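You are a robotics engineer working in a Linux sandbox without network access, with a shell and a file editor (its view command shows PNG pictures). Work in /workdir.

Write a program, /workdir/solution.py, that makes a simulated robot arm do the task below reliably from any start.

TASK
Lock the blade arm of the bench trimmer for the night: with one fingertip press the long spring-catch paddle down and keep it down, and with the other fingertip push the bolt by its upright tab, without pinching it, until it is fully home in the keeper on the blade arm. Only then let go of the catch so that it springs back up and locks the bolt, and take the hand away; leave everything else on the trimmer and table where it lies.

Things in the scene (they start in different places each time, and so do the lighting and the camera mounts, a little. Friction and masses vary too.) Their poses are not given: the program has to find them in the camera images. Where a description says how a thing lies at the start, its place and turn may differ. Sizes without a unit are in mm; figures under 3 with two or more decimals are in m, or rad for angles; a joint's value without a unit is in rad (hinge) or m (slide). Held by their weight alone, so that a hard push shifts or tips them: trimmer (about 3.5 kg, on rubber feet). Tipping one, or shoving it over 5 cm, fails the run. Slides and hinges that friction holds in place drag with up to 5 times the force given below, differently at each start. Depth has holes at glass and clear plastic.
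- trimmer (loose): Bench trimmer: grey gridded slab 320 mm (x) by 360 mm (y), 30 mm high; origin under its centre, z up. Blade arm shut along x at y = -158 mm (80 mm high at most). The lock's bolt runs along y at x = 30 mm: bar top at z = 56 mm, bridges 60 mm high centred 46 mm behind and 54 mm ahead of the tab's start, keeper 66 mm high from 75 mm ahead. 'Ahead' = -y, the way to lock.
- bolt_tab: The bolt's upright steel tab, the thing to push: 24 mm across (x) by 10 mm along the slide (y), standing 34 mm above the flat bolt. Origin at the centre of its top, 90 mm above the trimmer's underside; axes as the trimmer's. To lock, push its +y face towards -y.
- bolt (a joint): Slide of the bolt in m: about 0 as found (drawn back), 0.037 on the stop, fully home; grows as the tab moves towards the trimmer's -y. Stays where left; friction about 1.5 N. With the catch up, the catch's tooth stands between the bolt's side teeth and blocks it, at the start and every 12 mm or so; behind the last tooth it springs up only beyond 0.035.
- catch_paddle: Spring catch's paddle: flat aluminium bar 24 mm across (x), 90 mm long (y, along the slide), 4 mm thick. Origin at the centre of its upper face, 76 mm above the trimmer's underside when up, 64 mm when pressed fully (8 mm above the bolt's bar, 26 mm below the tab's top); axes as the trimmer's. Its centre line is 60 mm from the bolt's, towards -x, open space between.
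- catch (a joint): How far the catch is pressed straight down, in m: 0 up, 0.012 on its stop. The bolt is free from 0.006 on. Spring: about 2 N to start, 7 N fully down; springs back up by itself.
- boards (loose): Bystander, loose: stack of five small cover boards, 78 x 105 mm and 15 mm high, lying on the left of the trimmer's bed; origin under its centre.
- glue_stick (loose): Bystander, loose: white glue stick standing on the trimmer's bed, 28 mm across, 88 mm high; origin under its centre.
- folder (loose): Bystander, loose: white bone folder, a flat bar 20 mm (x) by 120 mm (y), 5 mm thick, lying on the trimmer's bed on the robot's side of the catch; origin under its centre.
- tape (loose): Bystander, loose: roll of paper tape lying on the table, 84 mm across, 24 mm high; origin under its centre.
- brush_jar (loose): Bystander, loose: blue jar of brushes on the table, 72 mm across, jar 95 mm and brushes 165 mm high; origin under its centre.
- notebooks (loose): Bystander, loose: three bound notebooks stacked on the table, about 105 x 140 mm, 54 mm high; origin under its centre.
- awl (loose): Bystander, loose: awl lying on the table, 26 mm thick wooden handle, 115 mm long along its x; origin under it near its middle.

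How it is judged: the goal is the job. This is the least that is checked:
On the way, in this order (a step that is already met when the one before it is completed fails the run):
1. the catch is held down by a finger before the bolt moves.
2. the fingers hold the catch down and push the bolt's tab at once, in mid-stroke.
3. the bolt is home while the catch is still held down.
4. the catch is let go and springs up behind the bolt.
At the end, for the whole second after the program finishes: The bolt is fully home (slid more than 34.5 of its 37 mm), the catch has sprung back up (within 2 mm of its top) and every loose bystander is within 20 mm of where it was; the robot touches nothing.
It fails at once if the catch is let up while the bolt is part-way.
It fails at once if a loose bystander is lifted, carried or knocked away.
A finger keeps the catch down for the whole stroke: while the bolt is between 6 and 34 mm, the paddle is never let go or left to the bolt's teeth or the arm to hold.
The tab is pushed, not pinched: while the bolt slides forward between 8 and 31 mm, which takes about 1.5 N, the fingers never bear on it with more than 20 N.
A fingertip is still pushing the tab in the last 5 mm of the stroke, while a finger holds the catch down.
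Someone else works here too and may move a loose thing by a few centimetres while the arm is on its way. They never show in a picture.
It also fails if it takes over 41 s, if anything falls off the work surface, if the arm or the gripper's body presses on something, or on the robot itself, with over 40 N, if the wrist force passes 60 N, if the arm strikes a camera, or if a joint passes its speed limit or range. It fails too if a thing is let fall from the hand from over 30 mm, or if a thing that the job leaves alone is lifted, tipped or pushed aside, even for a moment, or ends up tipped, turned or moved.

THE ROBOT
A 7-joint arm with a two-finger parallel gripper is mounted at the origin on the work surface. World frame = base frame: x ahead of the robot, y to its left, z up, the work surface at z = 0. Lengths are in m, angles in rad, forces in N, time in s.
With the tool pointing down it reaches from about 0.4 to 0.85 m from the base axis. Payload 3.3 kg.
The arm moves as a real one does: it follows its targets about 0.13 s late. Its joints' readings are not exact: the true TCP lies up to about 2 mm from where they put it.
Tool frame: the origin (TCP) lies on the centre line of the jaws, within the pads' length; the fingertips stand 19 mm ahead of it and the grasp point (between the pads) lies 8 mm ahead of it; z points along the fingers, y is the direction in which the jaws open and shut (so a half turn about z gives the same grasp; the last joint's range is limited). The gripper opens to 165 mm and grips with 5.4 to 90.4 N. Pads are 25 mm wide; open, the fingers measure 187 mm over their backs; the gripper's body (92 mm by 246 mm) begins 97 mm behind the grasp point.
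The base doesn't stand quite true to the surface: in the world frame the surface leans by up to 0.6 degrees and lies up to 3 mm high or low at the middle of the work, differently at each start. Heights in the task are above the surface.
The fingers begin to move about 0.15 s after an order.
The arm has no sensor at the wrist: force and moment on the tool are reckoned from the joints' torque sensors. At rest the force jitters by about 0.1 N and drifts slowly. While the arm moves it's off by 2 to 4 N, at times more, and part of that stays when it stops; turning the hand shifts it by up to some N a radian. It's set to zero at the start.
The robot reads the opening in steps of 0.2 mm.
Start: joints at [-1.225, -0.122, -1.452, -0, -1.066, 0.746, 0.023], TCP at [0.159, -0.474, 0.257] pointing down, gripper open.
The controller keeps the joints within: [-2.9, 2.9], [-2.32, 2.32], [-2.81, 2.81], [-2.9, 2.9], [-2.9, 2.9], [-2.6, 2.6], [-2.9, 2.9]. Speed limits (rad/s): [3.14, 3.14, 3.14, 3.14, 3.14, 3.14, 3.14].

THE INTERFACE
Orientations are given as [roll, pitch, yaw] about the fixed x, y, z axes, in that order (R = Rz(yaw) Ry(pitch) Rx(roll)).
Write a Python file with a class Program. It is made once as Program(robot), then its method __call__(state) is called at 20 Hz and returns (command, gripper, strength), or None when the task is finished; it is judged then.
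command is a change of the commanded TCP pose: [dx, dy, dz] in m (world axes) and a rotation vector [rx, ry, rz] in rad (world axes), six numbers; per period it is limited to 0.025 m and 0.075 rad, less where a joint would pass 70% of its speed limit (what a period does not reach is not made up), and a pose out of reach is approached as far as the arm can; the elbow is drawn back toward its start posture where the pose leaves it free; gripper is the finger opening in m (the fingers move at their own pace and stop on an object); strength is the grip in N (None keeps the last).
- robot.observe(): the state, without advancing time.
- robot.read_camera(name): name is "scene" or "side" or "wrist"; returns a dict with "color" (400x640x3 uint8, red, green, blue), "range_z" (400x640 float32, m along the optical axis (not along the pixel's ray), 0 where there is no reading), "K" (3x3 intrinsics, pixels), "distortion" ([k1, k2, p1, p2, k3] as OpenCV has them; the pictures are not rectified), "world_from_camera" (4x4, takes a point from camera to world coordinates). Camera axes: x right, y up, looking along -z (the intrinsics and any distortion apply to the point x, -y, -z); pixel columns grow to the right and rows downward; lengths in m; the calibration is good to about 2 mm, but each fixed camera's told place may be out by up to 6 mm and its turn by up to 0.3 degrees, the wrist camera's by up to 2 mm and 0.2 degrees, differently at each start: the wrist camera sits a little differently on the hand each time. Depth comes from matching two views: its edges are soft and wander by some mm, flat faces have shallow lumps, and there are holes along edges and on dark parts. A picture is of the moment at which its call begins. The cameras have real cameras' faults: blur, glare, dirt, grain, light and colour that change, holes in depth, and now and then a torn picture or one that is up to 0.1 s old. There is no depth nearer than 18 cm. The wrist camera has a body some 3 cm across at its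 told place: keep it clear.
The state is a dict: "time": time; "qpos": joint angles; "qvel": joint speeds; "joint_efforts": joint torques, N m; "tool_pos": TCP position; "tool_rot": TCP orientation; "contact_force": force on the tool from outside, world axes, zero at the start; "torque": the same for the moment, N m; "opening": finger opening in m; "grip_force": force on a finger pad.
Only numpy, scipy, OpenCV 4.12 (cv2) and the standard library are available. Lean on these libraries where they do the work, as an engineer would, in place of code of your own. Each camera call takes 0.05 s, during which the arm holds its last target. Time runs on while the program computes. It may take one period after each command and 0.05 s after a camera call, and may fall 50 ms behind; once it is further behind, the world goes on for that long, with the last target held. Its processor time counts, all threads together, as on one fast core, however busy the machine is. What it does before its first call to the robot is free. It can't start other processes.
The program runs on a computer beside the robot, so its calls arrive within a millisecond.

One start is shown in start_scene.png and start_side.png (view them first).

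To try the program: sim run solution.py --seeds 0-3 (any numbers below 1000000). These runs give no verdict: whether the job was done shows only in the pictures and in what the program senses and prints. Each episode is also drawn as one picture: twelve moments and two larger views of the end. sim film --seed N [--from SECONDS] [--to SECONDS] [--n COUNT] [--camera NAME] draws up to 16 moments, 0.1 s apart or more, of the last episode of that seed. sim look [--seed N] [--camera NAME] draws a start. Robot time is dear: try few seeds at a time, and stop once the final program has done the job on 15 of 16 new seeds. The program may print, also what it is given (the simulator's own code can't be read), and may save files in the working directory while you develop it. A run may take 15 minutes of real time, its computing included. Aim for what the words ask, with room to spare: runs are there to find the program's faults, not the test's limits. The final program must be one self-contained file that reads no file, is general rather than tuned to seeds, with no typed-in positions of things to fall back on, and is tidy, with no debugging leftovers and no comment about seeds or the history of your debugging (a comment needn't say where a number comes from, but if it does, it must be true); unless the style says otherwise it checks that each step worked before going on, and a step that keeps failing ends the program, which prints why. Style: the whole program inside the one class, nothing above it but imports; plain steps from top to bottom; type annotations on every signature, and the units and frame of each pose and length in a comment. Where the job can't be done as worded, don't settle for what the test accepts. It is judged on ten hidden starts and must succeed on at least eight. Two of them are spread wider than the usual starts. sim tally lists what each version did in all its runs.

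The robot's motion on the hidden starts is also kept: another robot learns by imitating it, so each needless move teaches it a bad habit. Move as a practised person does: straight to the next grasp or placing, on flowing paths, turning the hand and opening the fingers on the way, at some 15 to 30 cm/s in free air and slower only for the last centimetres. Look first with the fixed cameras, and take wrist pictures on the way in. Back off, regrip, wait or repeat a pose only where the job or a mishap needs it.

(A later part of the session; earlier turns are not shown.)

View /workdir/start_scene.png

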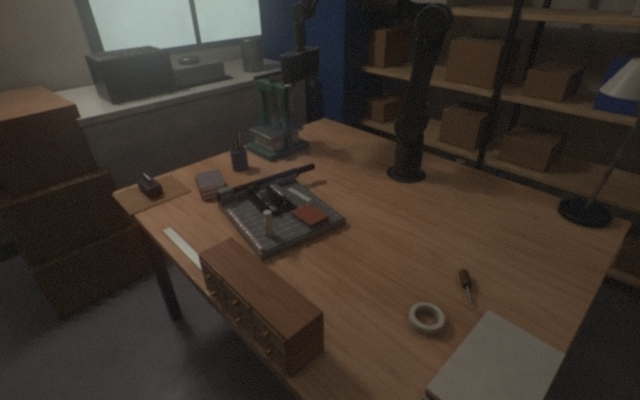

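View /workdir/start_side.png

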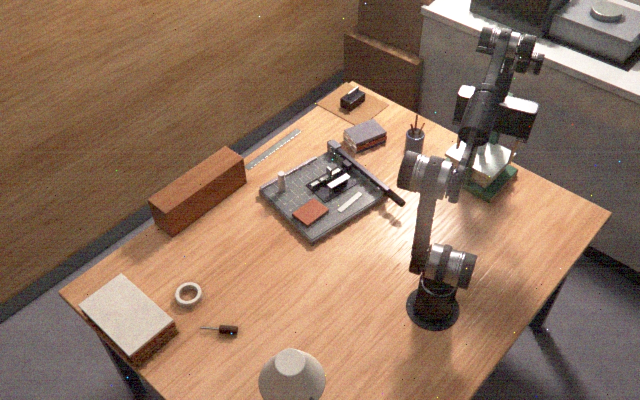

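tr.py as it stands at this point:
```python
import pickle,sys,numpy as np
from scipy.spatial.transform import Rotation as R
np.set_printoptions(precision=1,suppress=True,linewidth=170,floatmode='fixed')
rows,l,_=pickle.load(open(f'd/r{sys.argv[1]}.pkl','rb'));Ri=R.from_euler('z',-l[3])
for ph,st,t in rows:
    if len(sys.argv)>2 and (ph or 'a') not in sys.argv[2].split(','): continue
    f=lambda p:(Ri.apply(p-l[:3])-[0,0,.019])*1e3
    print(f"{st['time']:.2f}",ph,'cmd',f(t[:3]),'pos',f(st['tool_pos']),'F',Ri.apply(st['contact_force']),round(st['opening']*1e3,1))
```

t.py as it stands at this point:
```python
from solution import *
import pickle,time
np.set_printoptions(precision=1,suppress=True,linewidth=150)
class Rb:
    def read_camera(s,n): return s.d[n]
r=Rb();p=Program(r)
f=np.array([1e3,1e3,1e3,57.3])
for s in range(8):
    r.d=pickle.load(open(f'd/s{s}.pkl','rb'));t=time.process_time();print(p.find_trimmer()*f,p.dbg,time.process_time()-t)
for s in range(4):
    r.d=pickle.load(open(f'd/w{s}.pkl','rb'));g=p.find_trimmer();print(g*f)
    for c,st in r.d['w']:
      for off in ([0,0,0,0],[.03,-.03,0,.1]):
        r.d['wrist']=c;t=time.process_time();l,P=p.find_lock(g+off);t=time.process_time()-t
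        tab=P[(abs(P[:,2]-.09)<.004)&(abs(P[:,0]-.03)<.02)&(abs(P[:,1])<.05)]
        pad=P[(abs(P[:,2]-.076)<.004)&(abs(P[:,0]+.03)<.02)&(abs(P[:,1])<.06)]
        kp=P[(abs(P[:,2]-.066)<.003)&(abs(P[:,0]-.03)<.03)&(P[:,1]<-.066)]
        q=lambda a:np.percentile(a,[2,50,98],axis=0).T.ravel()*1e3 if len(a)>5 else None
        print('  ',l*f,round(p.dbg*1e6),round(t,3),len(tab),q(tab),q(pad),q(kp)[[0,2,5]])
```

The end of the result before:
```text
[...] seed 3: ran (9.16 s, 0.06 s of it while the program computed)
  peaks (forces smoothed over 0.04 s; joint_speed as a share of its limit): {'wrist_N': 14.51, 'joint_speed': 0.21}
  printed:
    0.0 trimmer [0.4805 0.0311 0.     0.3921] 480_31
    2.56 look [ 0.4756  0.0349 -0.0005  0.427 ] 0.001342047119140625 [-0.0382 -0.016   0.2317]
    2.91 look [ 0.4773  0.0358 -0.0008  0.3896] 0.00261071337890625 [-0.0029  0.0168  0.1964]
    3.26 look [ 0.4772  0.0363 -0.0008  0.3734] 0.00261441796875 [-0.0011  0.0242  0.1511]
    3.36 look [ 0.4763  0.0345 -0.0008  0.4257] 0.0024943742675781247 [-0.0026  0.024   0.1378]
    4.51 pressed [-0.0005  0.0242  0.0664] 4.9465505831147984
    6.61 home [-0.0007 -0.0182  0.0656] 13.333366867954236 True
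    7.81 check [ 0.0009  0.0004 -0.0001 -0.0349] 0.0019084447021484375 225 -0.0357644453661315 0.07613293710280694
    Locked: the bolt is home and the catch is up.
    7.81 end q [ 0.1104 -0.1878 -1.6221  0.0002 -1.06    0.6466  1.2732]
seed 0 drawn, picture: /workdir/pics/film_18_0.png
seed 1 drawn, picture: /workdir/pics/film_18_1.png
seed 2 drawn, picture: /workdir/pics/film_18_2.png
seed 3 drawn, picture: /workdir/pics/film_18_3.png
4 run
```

```bash
cd /workdir; python3 tr.py 480_31 press,push,out; python3 tr.py 591_-125 push,out | head -64
```

View /workdir/pics/film_18_3.png

```text
3.36 press cmd [  0.0  24.7 119.1] pos [ -1.7  24.5 137.8] F [-0.2 -1.0 -1.8] 49.1
3.46 press cmd [  0.1  24.7 114.6] pos [ -1.4  24.4 129.7] F [-0.2 -0.5 -1.2] 49.1
3.51 press cmd [  0.2  24.8 110.1] pos [ -0.9  24.3 126.7] F [-0.2 -1.0 -0.2] 49.1
3.56 press cmd [  0.2  24.8 105.6] pos [ -0.5  24.2 123.1] F [-0.3  0.7 -0.6] 49.1
3.61 press cmd [  0.3  24.8 101.1] pos [ -0.4  24.2 118.9] F [-0.4  0.2 -0.9] 49.1
3.66 press cmd [ 0.3 24.8 96.6] pos [ -0.5  24.2 114.4] F [-1.3 -0.4 -0.9] 49.1
3.71 press cmd [ 0.3 24.8 92.1] pos [ -0.6  24.2 109.9] F [-1.1  0.4 -0.5] 49.1
3.76 press cmd [ 0.4 24.9 87.6] pos [ -0.6  24.2 105.3] F [ 0.2  0.0 -0.8] 49.1
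3.81 press cmd [ 0.4 24.9 83.1] pos [ -0.5  24.2 100.8] F [-0.4  0.4 -0.3] 49.1
3.86 press cmd [ 0.5 24.9 78.6] pos [-0.6 24.2 96.3] F [-0.9 -0.0 -1.3] 49.1
3.91 press cmd [ 0.5 24.9 75.0] pos [-0.6 24.2 91.7] F [ 0.1  0.3 -0.6] 49.1
3.96 press cmd [ 0.6 24.9 71.9] pos [-0.5 24.2 87.3] F [ 0.2  1.0 -0.3] 49.1
4.01 press cmd [ 0.6 25.0 69.5] pos [-0.6 24.2 83.0] F [-0.0 -0.6 -1.1] 49.1
4.06 press cmd [ 0.6 25.0 67.7] pos [-0.6 24.2 79.1] F [-0.9 -0.3  0.0] 49.1
4.11 press cmd [ 0.7 25.0 66.3] pos [-0.6 24.3 75.8] F [-0.7 -0.9 -0.1] 49.1
4.16 press cmd [ 0.7 25.0 65.2] pos [-0.6 24.3 73.3] F [ 0.1 -0.5  0.5] 49.1
4.21 press cmd [ 0.8 25.0 64.4] pos [-0.6 24.3 71.4] F [-0.2  0.3  2.2] 49.1
4.26 press cmd [ 0.8 25.1 63.8] pos [-0.6 24.2 70.1] F [-0.0  0.0  2.4] 49.1
4.31 press cmd [ 0.9 25.1 63.3] pos [-0.6 24.2 69.0] F [-0.9 -0.1  2.4] 49.1
4.36 press cmd [ 0.9 25.1 63.0] pos [-0.6 24.2 68.1] F [-1.4 -0.8  3.3] 49.1
4.41 press cmd [ 1.0 25.1 62.7] pos [-0.6 24.2 67.4] F [-1.8 -0.5  3.5] 49.1
4.46 press cmd [ 1.0 25.1 62.4] pos [-0.5 24.2 66.9] F [-2.3 -0.5  4.3] 49.1
4.51 push cmd [ 1.0 23.6 62.3] pos [-0.5 24.2 66.4] F [-2.0 -0.2  4.7] 49.1
4.56 push cmd [ 1.1 22.1 62.2] pos [-0.6 24.2 65.9] F [-1.9 -0.4  4.3] 49.1
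4.61 push cmd [ 1.1 20.6 62.2] pos [-0.5 24.2 65.6] F [-1.7 -0.1  4.9] 49.1
4.66 push cmd [ 1.2 19.1 62.2] pos [-0.6 24.1 65.1] F [-1.2  3.6  4.7] 49.1
4.71 push cmd [ 1.2 17.6 62.4] pos [-0.5 23.9 64.6] F [-0.9  5.9  4.6] 49.1
4.76 push cmd [ 1.2 16.1 62.6] pos [-0.6 23.1 64.1] F [-0.8  5.9  4.2] 49.1
4.81 push cmd [ 1.3 14.6 62.9] pos [-0.8 21.8 63.6] F [0.6 6.2 5.4] 49.1
4.86 push cmd [ 1.4 13.1 63.2] pos [-1.0 20.4 63.3] F [0.0 5.7 5.1] 49.1
4.91 push cmd [ 1.4 11.6 63.5] pos [-1.0 19.0 63.2] F [-0.8  5.6  3.9] 49.1
4.96 push cmd [ 1.5 10.1 63.9] pos [-1.1 18.3 63.3] F [-0.8  8.1  3.1] 49.1
5.01 push cmd [ 1.6  8.6 64.2] pos [-1.2 17.2 63.3] F [-0.0  7.6  1.9] 49.1
5.06 push cmd [ 1.7  7.1 64.5] pos [-1.2 15.9 63.4] F [1.1 7.1 1.7] 49.1
5.11 push cmd [ 1.8  5.6 64.8] pos [-1.3 14.5 63.6] F [0.5 7.1 2.2] 49.1
5.16 push cmd [ 1.9  4.1 65.1] pos [-1.3 13.0 63.8] F [-0.0  7.8  0.7] 49.1
5.21 push cmd [ 2.0  2.6 65.3] pos [-1.4 11.6 64.0] F [-0.3  8.2  0.9] 49.1
5.26 push cmd [ 2.1  1.1 65.5] pos [-1.4 10.1 64.2] F [-0.3  8.0  0.8] 49.1
5.31 push cmd [ 2.2 -0.4 65.7] pos [-1.5  8.7 64.4] F [0.0 7.7 1.8] 49.1
5.36 push cmd [ 2.3 -1.9 65.8] pos [-1.5  7.2 64.6] F [-0.7  7.2  1.0] 49.1
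5.41 push cmd [ 2.4 -3.4 65.9] pos [-1.5  5.7 64.8] F [-1.0  6.4  1.3] 49.1
5.46 push cmd [ 2.6 -4.9 66.0] pos [-1.5  4.2 64.9] F [-0.2  6.7  2.0] 49.1
5.51 push cmd [ 2.7 -6.4 66.1] pos [-1.5  2.8 65.0] F [-0.6  7.0  0.6] 49.1
5.56 push cmd [ 2.8 -7.9 66.1] pos [-1.5  1.3 65.1] F [-0.5  7.1  1.7] 49.1
5.61 push cmd [ 2.9 -9.4 66.2] pos [-1.5 -0.2 65.2] F [-0.7  6.5  0.9] 49.1
5.66 push cmd [  3.0 -10.9  66.2] pos [-1.5 -1.6 65.2] F [-1.1  7.0  1.3] 49.1
5.71 push cmd [  3.1 -12.4  66.2] pos [-1.5 -3.1 65.3] F [-0.4  6.8  2.4] 49.1
5.76 push cmd [  3.2 -13.9  66.3] pos [-1.5 -4.5 65.3] F [-1.2  6.6  2.6] 49.1
5.81 push cmd [  3.3 -15.4  66.3] pos [-1.5 -6.0 65.4] F [-1.1  6.4  2.9] 49.1
5.86 push cmd [  3.4 -16.7  66.3] pos [-1.4 -7.5 65.4] F [-2.5  6.4  1.6] 49.1
5.91 push cmd [  3.5 -17.8  66.3] pos [-1.3 -9.0 65.5] F [-3.0  7.4  1.0] 49.1
5.96 push cmd [  3.6 -18.7  66.3] pos [ -1.3 -10.4  65.5] F [-1.7  5.9  1.9] 49.1
6.01 push cmd [  3.7 -19.5  66.3] pos [ -1.2 -11.8  65.5] F [-2.2  7.7  2.8] 49.1
6.06 push cmd [  3.8 -20.1  66.3] pos [ -1.1 -12.9  65.5] F [-2.3  8.0  3.5] 49.1
6.11 push cmd [  3.9 -20.7  66.3] pos [ -1.0 -13.9  65.6] F [-2.0  7.7  3.2] 49.1
6.16 push cmd [  4.0 -21.3  66.3] pos [ -1.0 -14.7  65.6] F [-2.1  7.3  3.8] 49.1
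6.21 push cmd [  4.0 -21.9  66.2] pos [ -0.8 -15.5  65.6] F [-2.5  6.6  3.5] 49.1
6.26 push cmd [  4.1 -22.5  66.2] pos [ -0.8 -16.1  65.6] F [-2.3  6.7  4.0] 49.1
6.31 push cmd [  4.1 -23.1  66.2] pos [ -0.7 -16.7  65.6] F [-2.0  6.5  4.2] 49.1
6.36 push cmd [  4.2 -23.7  66.2] pos [ -0.7 -17.3  65.6] F [-2.3  6.8  3.2] 49.1
6.41 push cmd [  4.2 -24.3  66.2] pos [ -0.6 -17.9  65.6] F [-2.2  7.4  4.0] 49.1
6.46 push cmd [  4.3 -24.9  66.2] pos [ -0.6 -18.0  65.6] F [-2.0 10.1  5.0] 49.1
6.51 push cmd [  4.3 -25.5  66.2] pos [ -0.7 -18.1  65.6] F [-2.2 11.0  5.5] 49.1
6.56 push cmd [  4.4 -26.1  66.1] pos [ -0.7 -18.2  65.6] F [-2.5 12.3  6.1] 49.1
6.61 push cmd [  4.4 -23.1  66.1] pos [ -0.7 -18.2  65.6] F [-2.1 13.5  6.7] 49.1
6.66 push cmd [  4.5 -20.1  66.1] pos [ -0.7 -18.2  65.6] F [-2.3 14.1  7.5] 49.1
6.71 push cmd [  4.5 -17.1  66.1] pos [ -0.6 -18.2  65.7] F [-2.8 12.1  7.2] 49.1
6.76 push cmd [  4.6 -14.1  66.1] pos [ -0.6 -18.0  65.7] F [-4.3  6.3  4.6] 49.1
6.81 out cmd [  4.6 -11.2  67.5] pos [ -0.5 -17.9  65.8] F [-4.4  2.1  1.4] 49.1
6.86 out cmd [ 4.5 -8.6 70.5] pos [ -0.2 -17.8  66.1] F [-4.4  0.8  1.3] 49.1
6.91 out cmd [ 4.3 -6.3 74.9] pos [  0.1 -17.6  66.9] F [-4.5 -0.5  0.2] 49.1
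6.96 out cmd [ 4.1 -4.2 80.8] pos [  1.3 -16.8  68.7] F [-3.4 -3.1  0.6] 49.1
7.01 out cmd [ 3.8 -2.4 88.1] pos [  2.6 -14.4  70.9] F [-2.0 -3.3 -0.6] 49.1
7.06 out cmd [ 3.5 -1.1 96.9] pos [  3.7 -10.9  74.4] F [-1.4 -4.1 -1.9] 49.1
7.11 out cmd [  3.0  -0.1 106.9] pos [ 4.4 -6.6 79.5] F [-0.8 -1.4 -3.6] 49.1
7.16 out cmd [  2.6   1.0 116.8] pos [ 4.0 -2.7 86.6] F [ 0.8  3.2 -2.3] 49.1
7.21 out cmd [  2.2   2.0 126.8] pos [ 3.5 -0.9 95.2] F [ 0.9  0.0 -3.1] 49.1
7.26 out cmd [  1.8   3.0 136.5] pos [  3.3   0.3 105.0] F [-1.3 -0.3 -2.6] 49.1
7.31 out cmd [  1.5   3.9 145.3] pos [  3.2   1.3 115.2] F [-0.8  0.1 -3.9] 49.1
7.36 out cmd [  1.1   4.7 153.2] pos [  2.9   2.2 125.5] F [-1.1 -0.9 -2.7] 49.1
7.41 out cmd [  0.9   5.4 160.1] pos [  2.5   2.9 135.4] F [-0.1 -0.1 -2.3] 49.1
7.46 out cmd [  0.6   6.0 166.1] pos [  2.1   3.6 144.6] F [ 0.2 -0.6 -1.7] 49.1
7.51 out cmd [  0.4   6.4 170.7] pos [  1.6   4.1 152.8] F [ 0.0 -0.2 -1.9] 49.1
7.56 out cmd [  0.3   6.8 173.8] pos [  1.1   4.8 160.1] F [-0.1 -1.3 -1.6] 49.1
7.61 out cmd [  0.2   7.0 175.9] pos [  0.7   5.3 166.3] F [-0.7 -0.2 -1.1] 49.1
7.66 out cmd [  0.1   7.1 177.5] pos [  0.3   5.7 171.1] F [ 0.2 -0.2 -0.7] 49.1
7.71 out cmd [  0.1   7.2 178.5] pos [  0.0   6.1 174.8] F [-0.4 -0.2 -1.3] 49.1
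7.76 out cmd [  0.1   7.3 179.3] pos [ -0.3   6.3 177.3] F [-0.7  0.2 -2.1] 49.1
7.81 out cmd [  0.1   7.3 179.3] pos [ -0.5   6.5 179.1] F [-0.2 -0.7 -2.4] 49.1
4.49 push cmd [-0.4 24.3 61.8] pos [ 0.4 23.8 66.1] F [7.7 0.5 5.6] 49.1
4.54 push cmd [-0.4 22.8 61.8] pos [ 0.4 23.9 65.8] F [7.5 0.4 6.2] 49.1
4.59 push cmd [-0.4 21.3 61.8] pos [ 0.4 23.8 65.3] F [7.8 0.3 6.6] 49.1
4.64 push cmd [-0.4 19.8 62.1] pos [ 0.4 23.7 65.0] F [ 6.5  1.6 11.7] 49.1
4.69 push cmd [-0.5 18.3 62.3] pos [ 0.5 23.6 65.0] F [ 5.2  3.2 11.4] 49.1
4.74 push cmd [-0.5 16.8 62.5] pos [ 0.5 23.6 65.1] F [ 4.4  4.3 10.5] 49.1
4.79 push cmd [-0.6 15.3 62.6] pos [ 0.5 23.5 65.1] F [3.3 5.4 9.6] 49.1
4.84 push cmd [-0.6 13.8 62.6] pos [ 0.5 23.4 65.2] F [3.6 7.7 8.6] 49.1
4.89 push cmd [-0.6 12.3 62.7] pos [ 0.8 22.7 65.3] F [4.5 7.9 7.2] 49.1
4.94 push cmd [-0.7 10.8 62.7] pos [ 1.0 21.5 65.3] F [5.0 7.5 6.1] 49.1
4.99 push cmd [-0.8  9.3 62.7] pos [ 1.3 20.1 65.3] F [6.2 7.0 6.2] 49.1
5.04 push cmd [-0.9  7.8 62.7] pos [ 1.4 18.6 65.3] F [7.5 7.7 7.0] 49.1
5.09 push cmd [-1.0  6.3 62.8] pos [ 1.5 17.1 65.3] F [7.2 7.0 6.1] 49.1
5.14 push cmd [-1.2  4.8 62.8] pos [ 1.6 16.9 65.4] F [ 4.4 10.6  5.0] 49.1
5.19 push cmd [-1.3  3.3 62.8] pos [ 1.6 16.9 65.4] F [ 4.8 12.3  5.0] 49.1
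5.24 push cmd [-1.4  1.8 62.8] pos [ 1.5 16.5 65.4] F [ 5.0 14.2  3.7] 49.1
5.29 push cmd [-1.5  0.3 62.8] pos [ 1.5 15.6 65.4] F [ 5.5 15.1  3.5] 49.1
5.34 push cmd [-1.6 -1.2 62.8] pos [ 1.5 14.6 65.5] F [ 4.9 15.3  2.6] 49.1
5.39 push cmd [-1.7 -2.7 62.8] pos [ 1.5 13.2 65.5] F [ 5.9 15.7  3.3] 49.1
5.44 push cmd [-1.8 -4.2 62.8] pos [ 1.4 11.7 65.5] F [ 7.3 14.0  3.3] 49.1
5.49 push cmd [-1.9 -5.7 62.8] pos [ 1.4 10.2 65.5] F [ 7.0 14.9  2.6] 49.1
5.54 push cmd [-2.0 -7.2 62.8] pos [ 1.3  8.8 65.4] F [ 6.9 14.9  2.1] 49.1
5.59 push cmd [-2.1 -8.7 62.8] pos [ 1.3  7.2 65.5] F [ 6.2 14.1  2.7] 49.1
5.64 push cmd [ -2.2 -10.2  62.8] pos [ 1.2  5.7 65.5] F [ 6.3 14.5  2.3] 49.1
5.69 push cmd [ -2.3 -11.7  62.9] pos [ 1.2  4.2 65.4] F [ 7.4 13.9  2.1] 49.1
5.74 push cmd [ -2.4 -13.2  62.9] pos [ 1.2  2.6 65.4] F [ 7.3 15.0  3.2] 49.1
5.79 push cmd [ -2.5 -14.7  62.9] pos [ 1.1  1.1 65.4] F [ 6.8 15.1  2.1] 49.1
5.84 push cmd [ -2.6 -16.2  62.9] pos [ 1.0 -0.4 65.4] F [ 7.0 15.3  2.3] 49.1
5.89 push cmd [ -2.6 -17.7  62.9] pos [ 0.9 -2.0 65.4] F [ 8.0 14.7  2.1] 49.1
5.94 push cmd [ -2.7 -19.2  62.9] pos [ 0.9 -3.6 65.4] F [ 8.3 13.9  1.8] 49.1
5.99 push cmd [ -2.8 -20.7  62.9] pos [ 0.8 -5.2 65.4] F [ 6.9 14.5  2.7] 49.1
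6.04 push cmd [ -2.8 -22.1  62.9] pos [ 0.8 -6.8 65.4] F [ 7.0 13.6  2.2] 49.1
6.09 push cmd [ -2.9 -23.4  63.0] pos [ 0.8 -8.3 65.4] F [ 7.1 14.1  0.6] 49.1
6.14 push cmd [ -2.9 -24.3  63.0] pos [  0.7 -10.0  65.4] F [ 7.9 13.4  2.2] 49.1
6.19 push cmd [ -3.0 -25.1  63.0] pos [  0.6 -11.5  65.3] F [ 8.8 12.8  2.3] 49.1
6.24 push cmd [ -3.0 -25.7  63.0] pos [  0.6 -12.9  65.4] F [ 8.4 12.0  1.3] 49.1
6.29 push cmd [ -3.1 -26.3  63.0] pos [  0.6 -14.1  65.3] F [ 8.0 12.8  1.9] 49.1
6.34 push cmd [ -3.1 -26.9  63.1] pos [  0.5 -15.1  65.3] F [ 7.9 13.3  1.9] 49.1
6.39 push cmd [ -3.1 -27.5  63.1] pos [  0.5 -15.8  65.4] F [ 8.7 12.7  2.2] 49.1
6.44 push cmd [ -3.2 -28.1  63.1] pos [  0.5 -16.5  65.3] F [ 8.2 12.6  2.1] 49.1
6.49 push cmd [ -3.2 -28.7  63.1] pos [  0.5 -17.1  65.4] F [ 8.1 12.3  2.5] 49.1
6.54 push cmd [ -3.2 -29.3  63.2] pos [  0.5 -17.7  65.3] F [ 8.2 12.2  2.0] 49.1
6.59 push cmd [ -3.3 -29.9  63.2] pos [  0.4 -18.3  65.4] F [ 7.9 12.4  2.1] 49.1
6.64 push cmd [ -3.3 -30.5  63.2] pos [  0.4 -19.0  65.4] F [ 7.8 12.4  1.9] 49.1
6.69 push cmd [ -3.3 -31.1  63.2] pos [  0.4 -19.3  65.4] F [ 6.5 15.2  0.9] 49.1
6.74 push cmd [ -3.4 -31.7  63.2] pos [  0.4 -19.4  65.3] F [ 5.8 16.7  0.3] 49.1
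6.79 push cmd [ -3.4 -32.3  63.3] pos [  0.4 -19.4  65.3] F [ 5.9 17.2 -0.2] 49.1
6.84 push cmd [ -3.4 -29.3  63.3] pos [  0.3 -19.4  65.3] F [ 6.0 18.0 -1.0] 49.1
6.89 push cmd [ -3.4 -26.3  63.3] pos [  0.4 -19.6  65.4] F [ 6.3 17.7 -0.7] 49.1
6.94 push cmd [ -3.5 -23.3  63.3] pos [  0.3 -19.9  65.4] F [ 7.2 14.3  0.6] 49.1
6.99 push cmd [ -3.5 -20.3  63.4] pos [  0.3 -19.8  65.3] F [ 7.7 11.2  2.3] 49.1
7.04 push cmd [ -3.5 -17.3  63.4] pos [  0.3 -19.7  65.3] F [9.0 7.5 2.8] 49.1
7.09 out cmd [ -3.5 -14.4  64.9] pos [  0.3 -19.5  65.3] F [9.2 4.1 4.0] 49.1
7.14 out cmd [ -3.4 -11.8  67.9] pos [  0.2 -19.5  65.3] F [10.6  2.3  4.1] 49.1
7.19 out cmd [-3.3 -9.3 72.4] pos [  0.2 -19.4  65.4] F [10.9  2.5  0.5] 49.1
7.24 out cmd [-3.1 -7.1 78.4] pos [  0.1 -19.2  66.0] F [11.9  1.3 -1.5] 49.1
7.29 out cmd [-2.9 -5.2 85.8] pos [ -0.3 -18.7  68.7] F [11.3 -4.7  1.6] 49.1
7.34 out cmd [-2.6 -3.6 94.7] pos [ -1.7 -17.0  72.8] F [ 9.6 -2.4  0.2] 49.1
7.39 out cmd [ -2.3  -2.3 104.7] pos [ -3.8 -13.7  78.1] F [ 7.2 -0.3 -2.1] 49.1
7.44 out cmd [ -2.0  -1.1 114.6] pos [-4.9 -9.6 84.7] F [ 8.0 -0.2 -3.0] 49.1
7.49 out cmd [ -1.7   0.2 124.5] pos [-5.4 -5.6 92.6] F [ 4.0  3.3 -0.8] 49.1
7.54 out cmd [ -1.4   1.5 134.4] pos [ -4.1  -3.0 101.3] F [ 6.7  0.0 -2.8] 49.1
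7.59 out cmd [ -1.1   2.6 143.4] pos [ -3.3  -1.0 110.8] F [ 7.5  0.7 -2.0] 49.1
7.64 out cmd [ -0.9   3.7 151.5] pos [ -3.1   0.4 120.5] F [ 7.8  0.9 -1.5] 49.1
```

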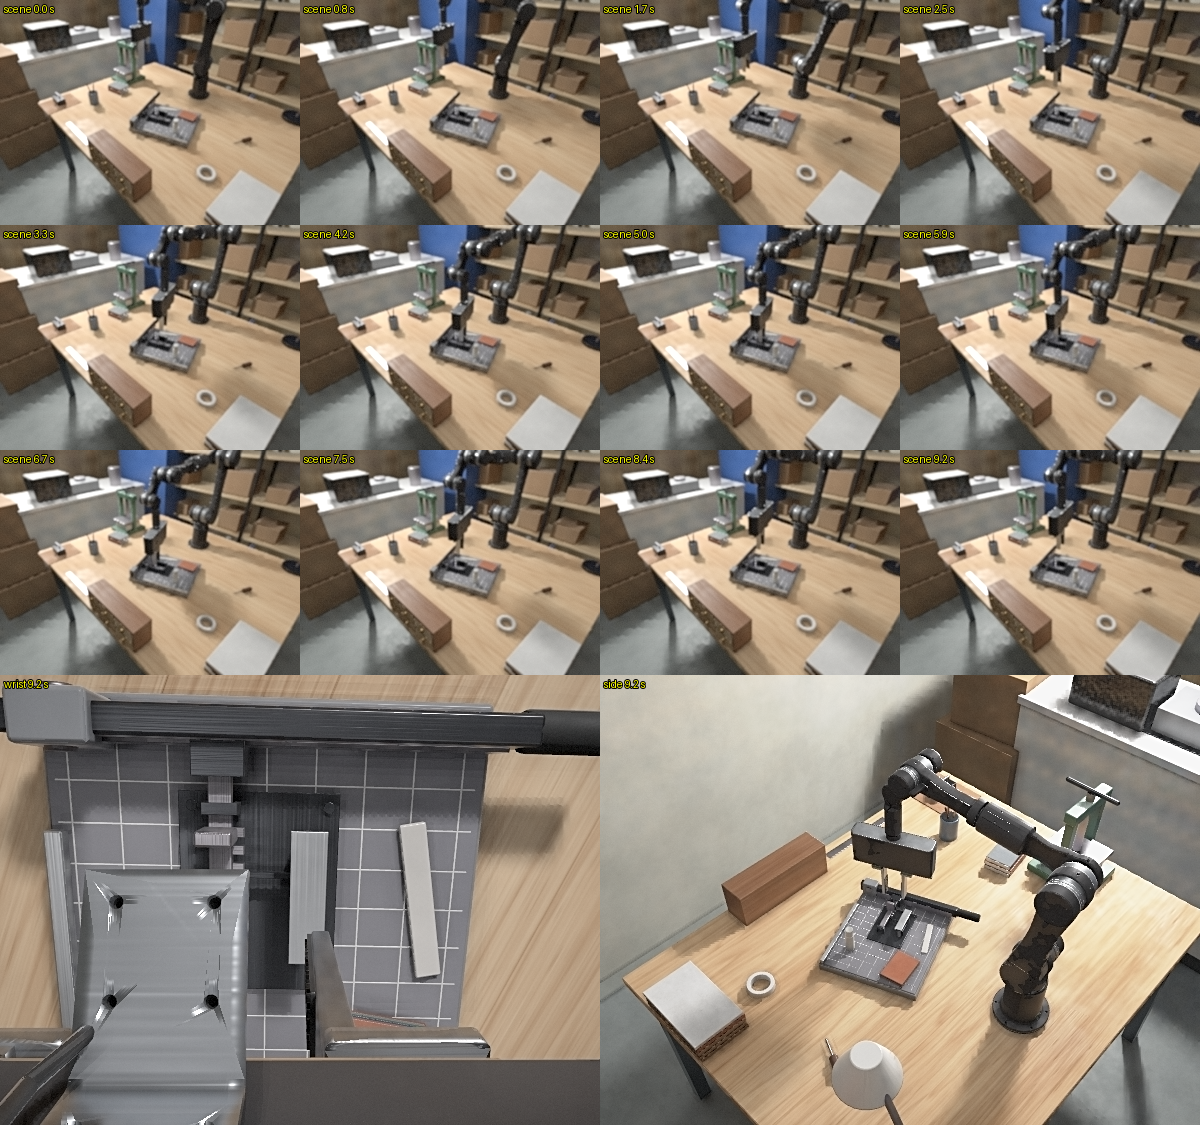

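```bash
cd /workdir; cat > solution.py <<'E'
from collections.abc import Generator
from typing import Any

import cv2
import numpy as np
from scipy.spatial.transform import Rotation


class Program:
    """Locks the trimmer's blade arm: one fingertip holds the catch down, the other pushes the bolt.

    Lengths are in m, angles in rad, forces in N, times in s.
    The lock frame has the trimmer's axes. Its origin is level with the trimmer's underside,
    midway between paddle and bolt, abreast of the centre of the drawn-back tab.
    A lock pose is [x, y, z, yaw] of that frame in the world frame.
    A hand pose is [x, y, z, yaw] of the TCP in the world frame, with the fingers pointing down;
    at yaw 0 the jaws open along world x and the wrist camera is on the -y side.
    """

    Order = tuple[np.ndarray, float, float]
    Steps = Generator[Order, None, Any]

    PERIOD = 0.05  # s
    LAG = 0.13  # s by which the arm trails its targets
    TRIES = 3

    # The hand (m, tool frame).
    TIP = 0.019  # fingertips ahead of the TCP
    OPENING = 0.049  # puts the 11 mm thick fingers on the centre lines of paddle and bolt
    STRENGTH = 40.0  # N, keeps the empty jaws at that opening

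    # The lock (m, lock frame).
    BED_Z = 0.030
    PADDLE_Z = 0.076
    TAB_Z = 0.090
    BOLT_X = 0.030  # the paddle lies as far to the other side
    STROKE = 0.037

    # Places of the point midway between the fingertips (m, lock frame).
    VIEW_Z = 0.18  # the wrist camera sees the whole lock
    CLEAR_Z = 0.105  # safely above the tab
    HOLD_Z = 0.0653  # catch nearly 11 mm down: it frees the bolt at 6 mm and meets its stop at 12 mm
    TOUCH_Y = 0.0175  # the finger meets the drawn-back tab: half the tab plus half the finger
    START_Y = TOUCH_Y + 0.007
    HOME_Y = TOUCH_Y - STROKE

    # Shapes to look for, as boxes painted in order: x from, x to, y from, y to (m, lock frame), and
    # the score for a point seen there in each band of height (m above the table).
    TRIMMER_CELL = 0.01  # m
    TRIMMER_YAWS = np.radians(np.arange(-180, 180, 5))
    TRIMMER_BANDS = ((-0.02, 0.014), (0.016, 0.05), (0.05, 0.095))
    TRIMMER_SHAPE = (
        (-0.200, 0.200, -0.168, 0.272, (1, -1, -1)),  # table round the slab
        (-0.160, 0.160, -0.128, 0.232, (-1, 1, 0)),  # slab
        (-0.045, 0.045, -0.088, 0.052, (-1, 0.5, 1)),  # lock
        (-0.240, 0.160, -0.120, -0.092, (-1, 0, 3)),  # blade arm
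    )
    LOCK_CELL = 0.002  # m
    LOCK_YAWS = np.radians(np.arange(-12, 13, 2))
    LOCK_BANDS = ((0.02, 0.043), (0.052, 0.069), (0.071, 0.082), (0.084, 0.096))
    LOCK_SHAPE = (
        (-0.060, 0.060, -0.088, 0.064, (0, -1, -1, -1)),  # bed and base plate
        (0.022, 0.038, -0.061, 0.060, (-1, 1, 0, 0)),  # bolt
        (0.018, 0.042, -0.059, -0.049, (-1, 1, -1, -1)),  # front bridge
        (0.013, 0.047, -0.088, -0.075, (-1, 1, -1, -1)),  # keeper
        (-0.042, -0.018, -0.038, 0.052, (-1, 0, 1, -1)),  # paddle
    )

    def __init__(self, robot: Any) -> None:
        self.robot = robot
        self.state: dict[str, Any] = {}
        self.target = np.zeros(4)  # hand pose last ordered
        self.velocity = np.zeros(4)  # its rate of change (m/s, rad/s, world frame)
        self.trimmer_templates = self.paint(self.TRIMMER_SHAPE, 0.32, self.TRIMMER_CELL, self.TRIMMER_YAWS)
        self.lock_templates = self.paint(self.LOCK_SHAPE, 0.1, self.LOCK_CELL, self.LOCK_YAWS)
        self.steps = self.job()

    def __call__(self, state: dict[str, Any]) -> Order | None:
        self.state = state
        try:
            return next(self.steps, None)
        except RuntimeError as error:
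            print(f"Stopped: {error}.")
            return None

    # ---------------------------------------------------------------- the job

    def job(self) -> Steps:
        """The whole task, step by step."""
        self.target = self.hand()
        lock = self.find_trimmer()
        for _ in range(self.TRIES):
            lock = yield from self.approach(lock)
            idle, fault = yield from self.press(lock)
            if not fault:
                fault = yield from self.push(lock, idle)
                yield from self.ease_off(lock, idle)
            yield from self.withdraw(lock)
            if not fault:
                fault = self.inspect(lock)
            if not fault:
                print("Locked: the bolt is home and the catch is up.")
                return
            print(f"Not locked: {fault}.")
        raise RuntimeError(f"{self.TRIES} tries have failed")

    def approach(self, lock: np.ndarray) -> Steps:
        """Swings over the trimmer and down to just above the tab, looking on the way.

        Returns the lock pose on which the last two wrist pictures agree.
        """
        cruise = self.target[2]  # m, world frame: the hand crosses the table at its present height
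        deadline, next_look = self.state["time"] + 12.0, 0.0
        seen, misses = False, 0
        while self.state["time"] < deadline:
            goal = self.to_world(lock, 0.0, self.START_Y, (self.CLEAR_Z if seen else self.VIEW_Z) + self.TIP)
            gap, miss = goal - self.target, goal - self.hand()  # m and rad, world frame
            across = np.linalg.norm(gap[:2])
            ready = seen and np.linalg.norm(miss[:2]) < 0.004 and abs(miss[3]) < 0.05 and gap[2] > -0.02

            if ready or (across < 0.025 and self.state["time"] >= next_look):
                found = self.find_lock(lock)
                next_look = self.state["time"] + (0.35 if found else 0.2)
                misses = 0 if found else misses + 1
                if found:
                    agreed = seen and np.all(abs(found[0] - lock) < [0.003, 0.003, 0.003, 0.05])
                    lock, seen = (lock + found[0]) / 2 if agreed else found[0], True
                    if ready and agreed:
                        return lock
                elif misses == 3:  # the trimmer has been moved out of the wrist camera's sight
                    lock, seen, misses = self.find_trimmer(), False, 0
            elif np.linalg.norm(gap) < 0.0002 and np.linalg.norm(miss) > 0.004:
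                self.target = self.hand()  # the arm fell short of its orders: go on from where it is

            # The hand bows out round the base, turns in step with its way, and sinks as it closes in.
            rate = self.pace(across, 0.28) / max(across, 1e-6)  # share of the way per s
            radius = np.linalg.norm(self.target[:2])  # m from the base axis
            outward = 2.5 * max(0.0, 0.44 - radius) * np.clip(across / 0.1 - 1, 0, 1)  # m/s
            sink = min(cruise - self.target[2], gap[2] + 1.5 * across)  # m, world frame
            yield self.steer(np.r_[gap[:2] * rate + self.target[:2] / radius * outward,
                                   np.sign(sink) * self.pace(sink, 0.15),
                                   np.clip(1.3 * gap[3] * rate, -1.0, 1.0)])
        raise RuntimeError("the hand did not get to a clear view of the lock")

    def press(self, lock: np.ndarray) -> Steps:
        """Lowers one fingertip onto the paddle and the other behind the tab, until the catch is down.

        Returns the force reading in free air (N, lock axes) and the fault, empty if there is none.
        """
        free, felt = [self.force(lock)], []
        for _ in range(80):
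            x, y, z = self.tips(lock)
            felt.append(self.force(lock))
            if z > self.TAB_Z:
                free.append(felt[-1])
            idle = np.median(free[-6:], 0)
            load = np.median(felt[-3:], 0)[2] - idle[2]
            if z < self.HOLD_Z + 0.0012 or load > 9.5:
                break
            sink = np.clip(5.0 * (z + self.LAG * self.velocity[2] - self.HOLD_Z), 0.006, 0.09)  # m/s
            yield self.steer(self.to_world(lock, -1.5 * x, 1.5 * (self.START_Y - y), -sink) - lock)
        if z > self.HOLD_Z + 0.005:
            return idle, "the fingers were stopped before the catch was down"
        return idle, "" if load > 1.5 else "the catch's spring was not felt"

    def push(self, lock: np.ndarray, idle: np.ndarray) -> Steps:
        """Slides the hand ahead until the bolt is felt on its stop. Returns the fault, if any."""
        places, loads = [], []  # along the slide (m, N, lock frame)
        for _ in range(120):
            y, load = self.tips(lock)[1], (self.force(lock) - idle)[1]
            places.append(y)
            loads.append(load)
            # On the stop the hand stands still while the soft arm goes on building up force.
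            stalled = len(places) > 5 and places[-5] - y < 0.0008 and load - loads[-5] > 1.5
            if stalled and y < self.HOME_Y + 0.006:
                return ""
            # Further than the bolt can go, the trimmer itself is giving way: the camera will tell.
            if y < self.HOME_Y - 0.006:
                return ""
            if load > 25.0:
                break
            yield self.hold_catch(lock, idle, -np.clip(3.0 * (y - self.HOME_Y - 0.003), 0.012, 0.03))
        return "the bolt jammed"

    def ease_off(self, lock: np.ndarray, idle: np.ndarray) -> Steps:
        """Takes the push off the tab, the catch still down, so that lifting will not drag the trimmer."""
        for _ in range(20):
            if self.to_lock(lock, self.target[:3])[1] > self.tips(lock)[1]:
                break
            yield self.hold_catch(lock, idle, 0.06)

    def withdraw(self, lock: np.ndarray) -> Steps:
        """Lets the catch up and takes the hand up and a little back, to where the camera sees the tab."""
        y = max(self.tips(lock)[1], self.HOME_Y + 0.03)  # m, lock frame
        goal = self.to_world(lock, 0.0, y, self.VIEW_Z + self.TIP)[:3]  # m, world frame
        while (distance := np.linalg.norm(goal - self.target[:3])) > 0.002:
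            yield self.steer(np.r_[goal - self.target[:3], 0.0] / distance * self.pace(distance, 0.2))
        self.velocity = np.zeros(4)

    def inspect(self, lock: np.ndarray) -> str:
        """Checks with the wrist camera that the bolt is home and the catch up. Returns the fault, if any."""
        fault = ""
        for _ in range(5):
            found = self.find_lock(lock)
            if not found:
                continue
            x, y, z = found[1].T  # m, lock frame
            tab = y[(abs(x - self.BOLT_X) < 0.012) & (abs(y + 0.02) < 0.035) & (abs(z - self.TAB_Z) < 0.004)]
            paddle = z[(abs(x + self.BOLT_X) < 0.008) & (abs(y) < 0.03)]
            if min(len(tab), len(paddle)) < 20:
                continue
            # The catch rises only at a notch, and the last notch before home is some 12 mm short of it.
            if np.median(tab) < 0.006 - self.STROKE and np.median(paddle) > self.PADDLE_Z - 0.002:
                return ""
            fault = "the bolt is not home or the catch is not up"
        if not fault:
            raise RuntimeError("the bolt was pushed home, but the wrist camera cannot confirm it")
        return fault

    # ---------------------------------------------------------------- moving

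    def hand(self) -> np.ndarray:
        """The measured hand pose."""
        tool_y = Rotation.from_euler("xyz", self.state["tool_rot"]).apply([0.0, 1.0, 0.0])
        return np.r_[self.state["tool_pos"], np.arctan2(tool_y[1], tool_y[0])]

    def tips(self, lock: np.ndarray) -> np.ndarray:
        """The measured point midway between the fingertips (m, lock frame)."""
        return self.to_lock(lock, self.state["tool_pos"]) - [0.0, 0.0, self.TIP]

    def force(self, lock: np.ndarray) -> np.ndarray:
        """The force on the hand (N, lock axes)."""
        return Rotation.from_euler("z", -lock[3]).apply(self.state["contact_force"])

    def move(self, velocity: np.ndarray) -> Order:
        """The order that moves the hand pose at `velocity` (m/s, rad/s, world frame) for a period."""
        self.velocity = velocity
        step = velocity * self.PERIOD
        self.target = self.target + step
        return np.r_[step[:3], 0.0, 0.0, step[3]], self.OPENING, self.STRENGTH

    def steer(self, wanted: np.ndarray) -> Order:
        """Like move, but the velocity changes by no more than 0.6 m/s^2 and 2 rad/s^2."""
        change = wanted - self.velocity
        excess = max(np.linalg.norm(change[:3]) / 0.6, abs(change[3]) / 2.0) / self.PERIOD
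        return self.move(self.velocity + change / max(excess, 1.0))

    def hold_catch(self, lock: np.ndarray, idle: np.ndarray, speed: float) -> Order:
        """The order that moves the hand along the lock's y at `speed` (m/s) with the catch held down.

        `idle` is the force reading in free air (N, lock axes). The fingertips keep to HOLD_Z, or
        up to 3 mm higher if they bear on the catch's stop there, which would make them drag.
        """
        x, _, z = self.tips(lock)
        load = (self.force(lock) - idle)[2]
        rise = np.clip(0.0015 * (load - 8.5), 3.0 * (self.HOLD_Z - z), 3.0 * (self.HOLD_Z + 0.003 - z))  # m/s
        return self.move(self.to_world(lock, -1.5 * x, speed, rise) - lock)

    @staticmethod
    def pace(distance: float, top: float) -> float:
        """The speed (m/s), at most `top`, from which to come gently to rest in `distance` m."""
        return min(top, np.sqrt(0.7 * abs(distance)), 6.0 * abs(distance))

    @staticmethod
    def to_lock(lock: np.ndarray, points: np.ndarray) -> np.ndarray:
        """Points (m) from the world frame into the lock frame."""
        return (points - lock[:3]) @ Rotation.from_euler("z", lock[3]).as_matrix()

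    @staticmethod
    def to_world(lock: np.ndarray, x: float, y: float, z: float) -> np.ndarray:
        """The lock pose moved to the place x, y, z (m, lock frame)."""
        return lock + np.r_[Rotation.from_euler("z", lock[3]).apply([x, y, z]), 0.0]

    # ---------------------------------------------------------------- seeing

    def find_trimmer(self) -> np.ndarray:
        """The lock pose, to about 1 cm, from the fixed cameras."""
        centre = np.array([0.55, 0.0, 0.0])  # m, world frame: the search covers the arm's reach round this
        half = 0.66  # m
        for _ in range(self.TRIES):
            places, heights = [], []
            for camera in ("scene", "side"):
                points = self.points(camera) - centre
                points = points[np.all(abs(points) < [0.5, half, 0.13], 1)]
                places.append(points[:, :2])
                heights.append(self.level(points, 0.008)[0])
            view = self.top_view(np.vstack(places), np.hstack(heights), self.TRIMMER_BANDS, half, self.TRIMMER_CELL)
            (x, y, yaw), score = self.match(view, self.trimmer_templates, self.TRIMMER_CELL, self.TRIMMER_YAWS)
            if score > 0.07:
                return np.r_[centre + [x, y, 0.0], yaw]
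        raise RuntimeError("the fixed cameras do not show the trimmer")

    def find_lock(self, guess: np.ndarray) -> tuple[np.ndarray, np.ndarray] | None:
        """Looks near the lock pose `guess` with the wrist camera; None if the lock does not show.

        Returns the lock pose and the points seen round it (m, lock frame).
        """
        half = 0.16  # m
        points = self.to_lock(guess, self.points("wrist")[::2])
        points = points[(abs(points[:, :2]).max(1) < half) & (points[:, 2] > 0.012) & (points[:, 2] < 0.11)]
        if len(points) < 2000:
            return None
        heights, bed = self.level(points, 0.002)
        points[:, 2] = heights + self.BED_Z
        view = self.top_view(points[:, :2], points[:, 2], self.LOCK_BANDS, half, self.LOCK_CELL)
        (x, y, yaw), score = self.match(view, self.lock_templates, self.LOCK_CELL, self.LOCK_YAWS)
        if score < 0.0011:
            return None
        lock = self.to_world(guess, x, y, bed @ [x, y, 1.0] - self.BED_Z) + [0.0, 0.0, 0.0, yaw]
        return lock, self.to_lock(np.array([x, y, 0.0, yaw]), points)

    def points(self, camera: str) -> np.ndarray:
        """Takes a picture; returns its depth readings as points (m, world frame)."""
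        shot = self.robot.read_camera(camera)
        k, pose = np.asarray(shot["K"]), np.asarray(shot["world_from_camera"])
        maps = cv2.initUndistortRectifyMap(k, np.asarray(shot["distortion"]), None, k,
                                           shot["range_z"].shape[::-1], cv2.CV_32FC1)
        depth = cv2.remap(shot["range_z"], *maps, cv2.INTER_NEAREST)
        row, column = np.nonzero(depth)
        z = depth[row, column]
        seen = np.array([(column - k[0, 2]) / k[0, 0] * z, (k[1, 2] - row) / k[1, 1] * z, -z])  # m, camera frame
        return (pose[:3, :3] @ seen + pose[:3, 3:]).T

    @staticmethod
    def level(points: np.ndarray, tolerance: float) -> tuple[np.ndarray, np.ndarray]:
        """Fits z = a x + b y + c to the commonest level among the points (m, any frame with z up).

        Returns each point's height above that plane (m) and [a, b, c].
        """
        counts, edges = np.histogram(points[:, 2], np.arange(-0.04, 0.07, tolerance))
        plane = np.array([0.0, 0.0, edges[counts.argmax()] + tolerance / 2])
        sample = points[::10]
        rows = np.c_[sample[:, :2], np.ones(len(sample))]
        for width in (2.0, 1.3, 1.0):
            near = abs(sample[:, 2] - rows @ plane) < width * tolerance
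            plane = np.linalg.lstsq(rows[near], sample[near, 2], rcond=None)[0]
        return points[:, 2] - points[:, :2] @ plane[:2] - plane[2], plane

    @staticmethod
    def top_view(xy: np.ndarray, heights: np.ndarray, bands: tuple, half: float, cell: float) -> np.ndarray:
        """A grid of `cell` m reaching `half` m from xy = 0, with each cell's share of points in each band."""
        size = round(2 * half / cell)
        index = np.clip(((xy + half) / cell).astype(int), 0, size - 1) @ [size, 1]
        total = np.maximum(np.bincount(index, minlength=size**2), 1)
        shares = [np.bincount(index, (heights > low) & (heights < high), size**2) / total for low, high in bands]
        return np.stack(shares, -1).reshape(size, size, -1).astype(np.float32)

    @staticmethod
    def paint(shape: tuple, reach: float, cell: float, yaws: np.ndarray) -> list[np.ndarray]:
        """The shape's scores at each yaw, on a grid of `cell` m reaching `reach` m from its origin."""
        size, fine = 2 * round(reach / cell) + 1, 5  # painted finer and then averaged, for soft edges
        axis = (np.arange(size * fine) - (size * fine - 1) / 2) * cell / fine
        x, y = np.meshgrid(axis, axis, indexing="ij")
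        image = np.zeros(x.shape + (len(shape[0][4]),), np.float32)
        for x0, x1, y0, y1, scores in shape:
            image[(x > x0 - 1e-9) & (x < x1 - 1e-9) & (y > y0 - 1e-9) & (y < y1 - 1e-9)] = scores
        middle = ((len(axis) - 1) / 2,) * 2
        turned = (cv2.warpAffine(image, cv2.getRotationMatrix2D(middle, np.degrees(yaw), 1.0), x.shape) for yaw in yaws)
        return [cv2.resize(each, (size, size), interpolation=cv2.INTER_AREA) for each in turned]

    @staticmethod
    def match(view: np.ndarray, templates: list[np.ndarray], cell: float, yaws: np.ndarray) -> tuple[np.ndarray, float]:
        """Places a painted shape in a top view.

        Returns [x, y, yaw] (m, rad, from the view's centre) and the score (m^2 that agree).
        """
        scores = np.array([cv2.matchTemplate(view, template, cv2.TM_CCORR) for template in templates])
        best = float(scores.max())
        # The middle of the peak lies between the grid's steps.
        floor = best - 0.06 * abs(best) - 1e-3
        top = np.argwhere(scores > floor)
        top = top[abs(top - np.unravel_index(scores.argmax(), scores.shape)).max(1) <= 4]
        turn, i, j = np.average(top, 0, scores[tuple(top.T)] - floor)
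        x, y = (np.array([i, j]) - (np.array(scores.shape[1:]) - 1) / 2) * cell
        return np.array([x, y, np.interp(turn, np.arange(len(yaws)), yaws)]), best * cell**2
E
cat > t.py <<'E'
from solution import *
import pickle,time,glob
np.set_printoptions(precision=1,suppress=True,linewidth=150)
class Rb:
    def read_camera(s,n): return s.d[n]
class P(Program):
    def match(s,*a):
        r=Program.match(*a);s.dbg=r[1];return r
r=Rb();p=P(r)
f=np.array([1e3,1e3,1e3,57.3])
for s in range(8):
    r.d=pickle.load(open(f'd/s{s}.pkl','rb'));t=time.process_time();print(p.find_trimmer()*f,p.dbg,time.process_time()-t)
for fn in sorted(glob.glob('d/r*.pkl')):
    rows,l,shots=pickle.load(open(fn,'rb'));print(fn)
    for n,t,c in shots:
        if n!='wrist':continue
        r.d={'wrist':c};o=[]
        for off in ([0,0,0,0],[.03,-.03,0,.1],[.1,0,0,0],[0,-.1,0,0]):
            a=p.find_lock(l+off);o+=[None if a is None else (a[0]-l)*f,round(p.dbg*1e6)]
        print('  ',round(t,2),*o)
E
OMP_NUM_THREADS=1 OPENBLAS_NUM_THREADS=1 python3 t.py
```

```text
[641.4 -31.2   0.   27. ] 0.13822801513671876 0.288609652
[633.8 -48.5   0.   -2.4] 0.12290521240234376 0.2236864489999999
[480.8  31.9   0.   22.6] 0.14339423828125 0.272818075
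[ 592.2 -125.7    0.   -50. ] 0.14559718017578124 0.27922954
[516.7 -81.9   0.   -2.5] 0.139964111328125 0.2899697280000002
[535.7 -79.4   0.    7.5] 0.13994423828125 0.2907960039999997
[519.4  39.8   0.   -0.3] 0.1410657470703125 0.28916559100000017
[478.2  -4.2   0.   -0.1] 0.139451904296875 0.2786217390000001
d/r480_31.pkl
   2.56 [-0.4  1.3  0.3  0.4] 1308 [-0.1  1.4  0.3 -0.3] 1321 None 0 None -1488
   2.91 [ 0.7  0.9 -0.1 -0.8] 2580 [ 0.6  0.9 -0.1 -0.3] 2603 None -557 None 112
   3.26 [ 0.5  1.4 -0.  -0.8] 2546 [ 0.2  0.9 -0.1  0.1] 2573 None -554 None 681
   3.36 [ 0.2  1.  -0.  -0.3] 2431 [ 0.2  0.9 -0.   0. ] 2454 None -505 None 708
   7.81 [ 0.6  0.5 -0.1 -1.2] 1785 [ 0.5  0.3 -0.1 -0.9] 1794 None -225 None -556
d/r591_-125.pkl
   2.48 [ 1.   1.6 -0.2  0. ] 1377 [ 1.   1.2 -0.2 -0.1] 1384 None 3 None -773
   2.83 [ 1.  -0.3 -0.2 -1. ] 2602 [ 1.1 -0.3 -0.2 -1.1] 2580 None 0 None -817
   3.19 [ 1.2 -0.2 -0.  -0.6] 2386 [ 1.3 -0.2  0.1 -0.8] 2361 None 27 None -462
   3.34 [ 0.7  0.5  0.1 -0.2] 2310 [ 0.8  0.4  0.1 -0.2] 2287 None 0 None -432
   8.09 [-0.4 -0.6 -0.1 -0.6] 1822 [-0.4 -0.6 -0.1 -0.9] 1888 None 0 None -916
d/r630_-49.pkl
   2.73 [ 1.   1.7  0.  -1.4] 2336 [ 1.2  1.9  0.1 -1.3] 2332 None 0 None -1521
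   3.08 [ 1.   0.5 -0.  -1.4] 2695 [ 1.   0.5 -0.  -1.4] 2651 None 0 None 90
   3.48 [ 0.8  0.4  0.1 -0.9] 2353 [ 0.3  0.1  0.1 -0.2] 2388 None 0 None 173
   7.92 [ 0.8  0.2 -0.  -1.7] 1882 [ 0.3 -0.1 -0.  -1.2] 1910 None 0 None -662
d/r641_-33.pkl
   2.77 [ 0.2  1.6  0.2 -1.5] 2453 [ 0.4  2.2  0.2 -1.7] 2418 None -705 None -857
   3.17 [ 0.8  0.6 -0.1 -1.7] 2596 [ 0.2  0.4 -0.1 -1.4] 2527 None -825 None 595
   3.52 [-0.7  0.9  0.  -0.3] 2489 [-0.5  0.6 -0.  -0.3] 2528 None -685 None 1064
   8.07 [ 0.1  0.1 -0.1 -1.3] 1812 [ 0.  -0.1 -0.  -1.2] 1830 None -541 None -420
```

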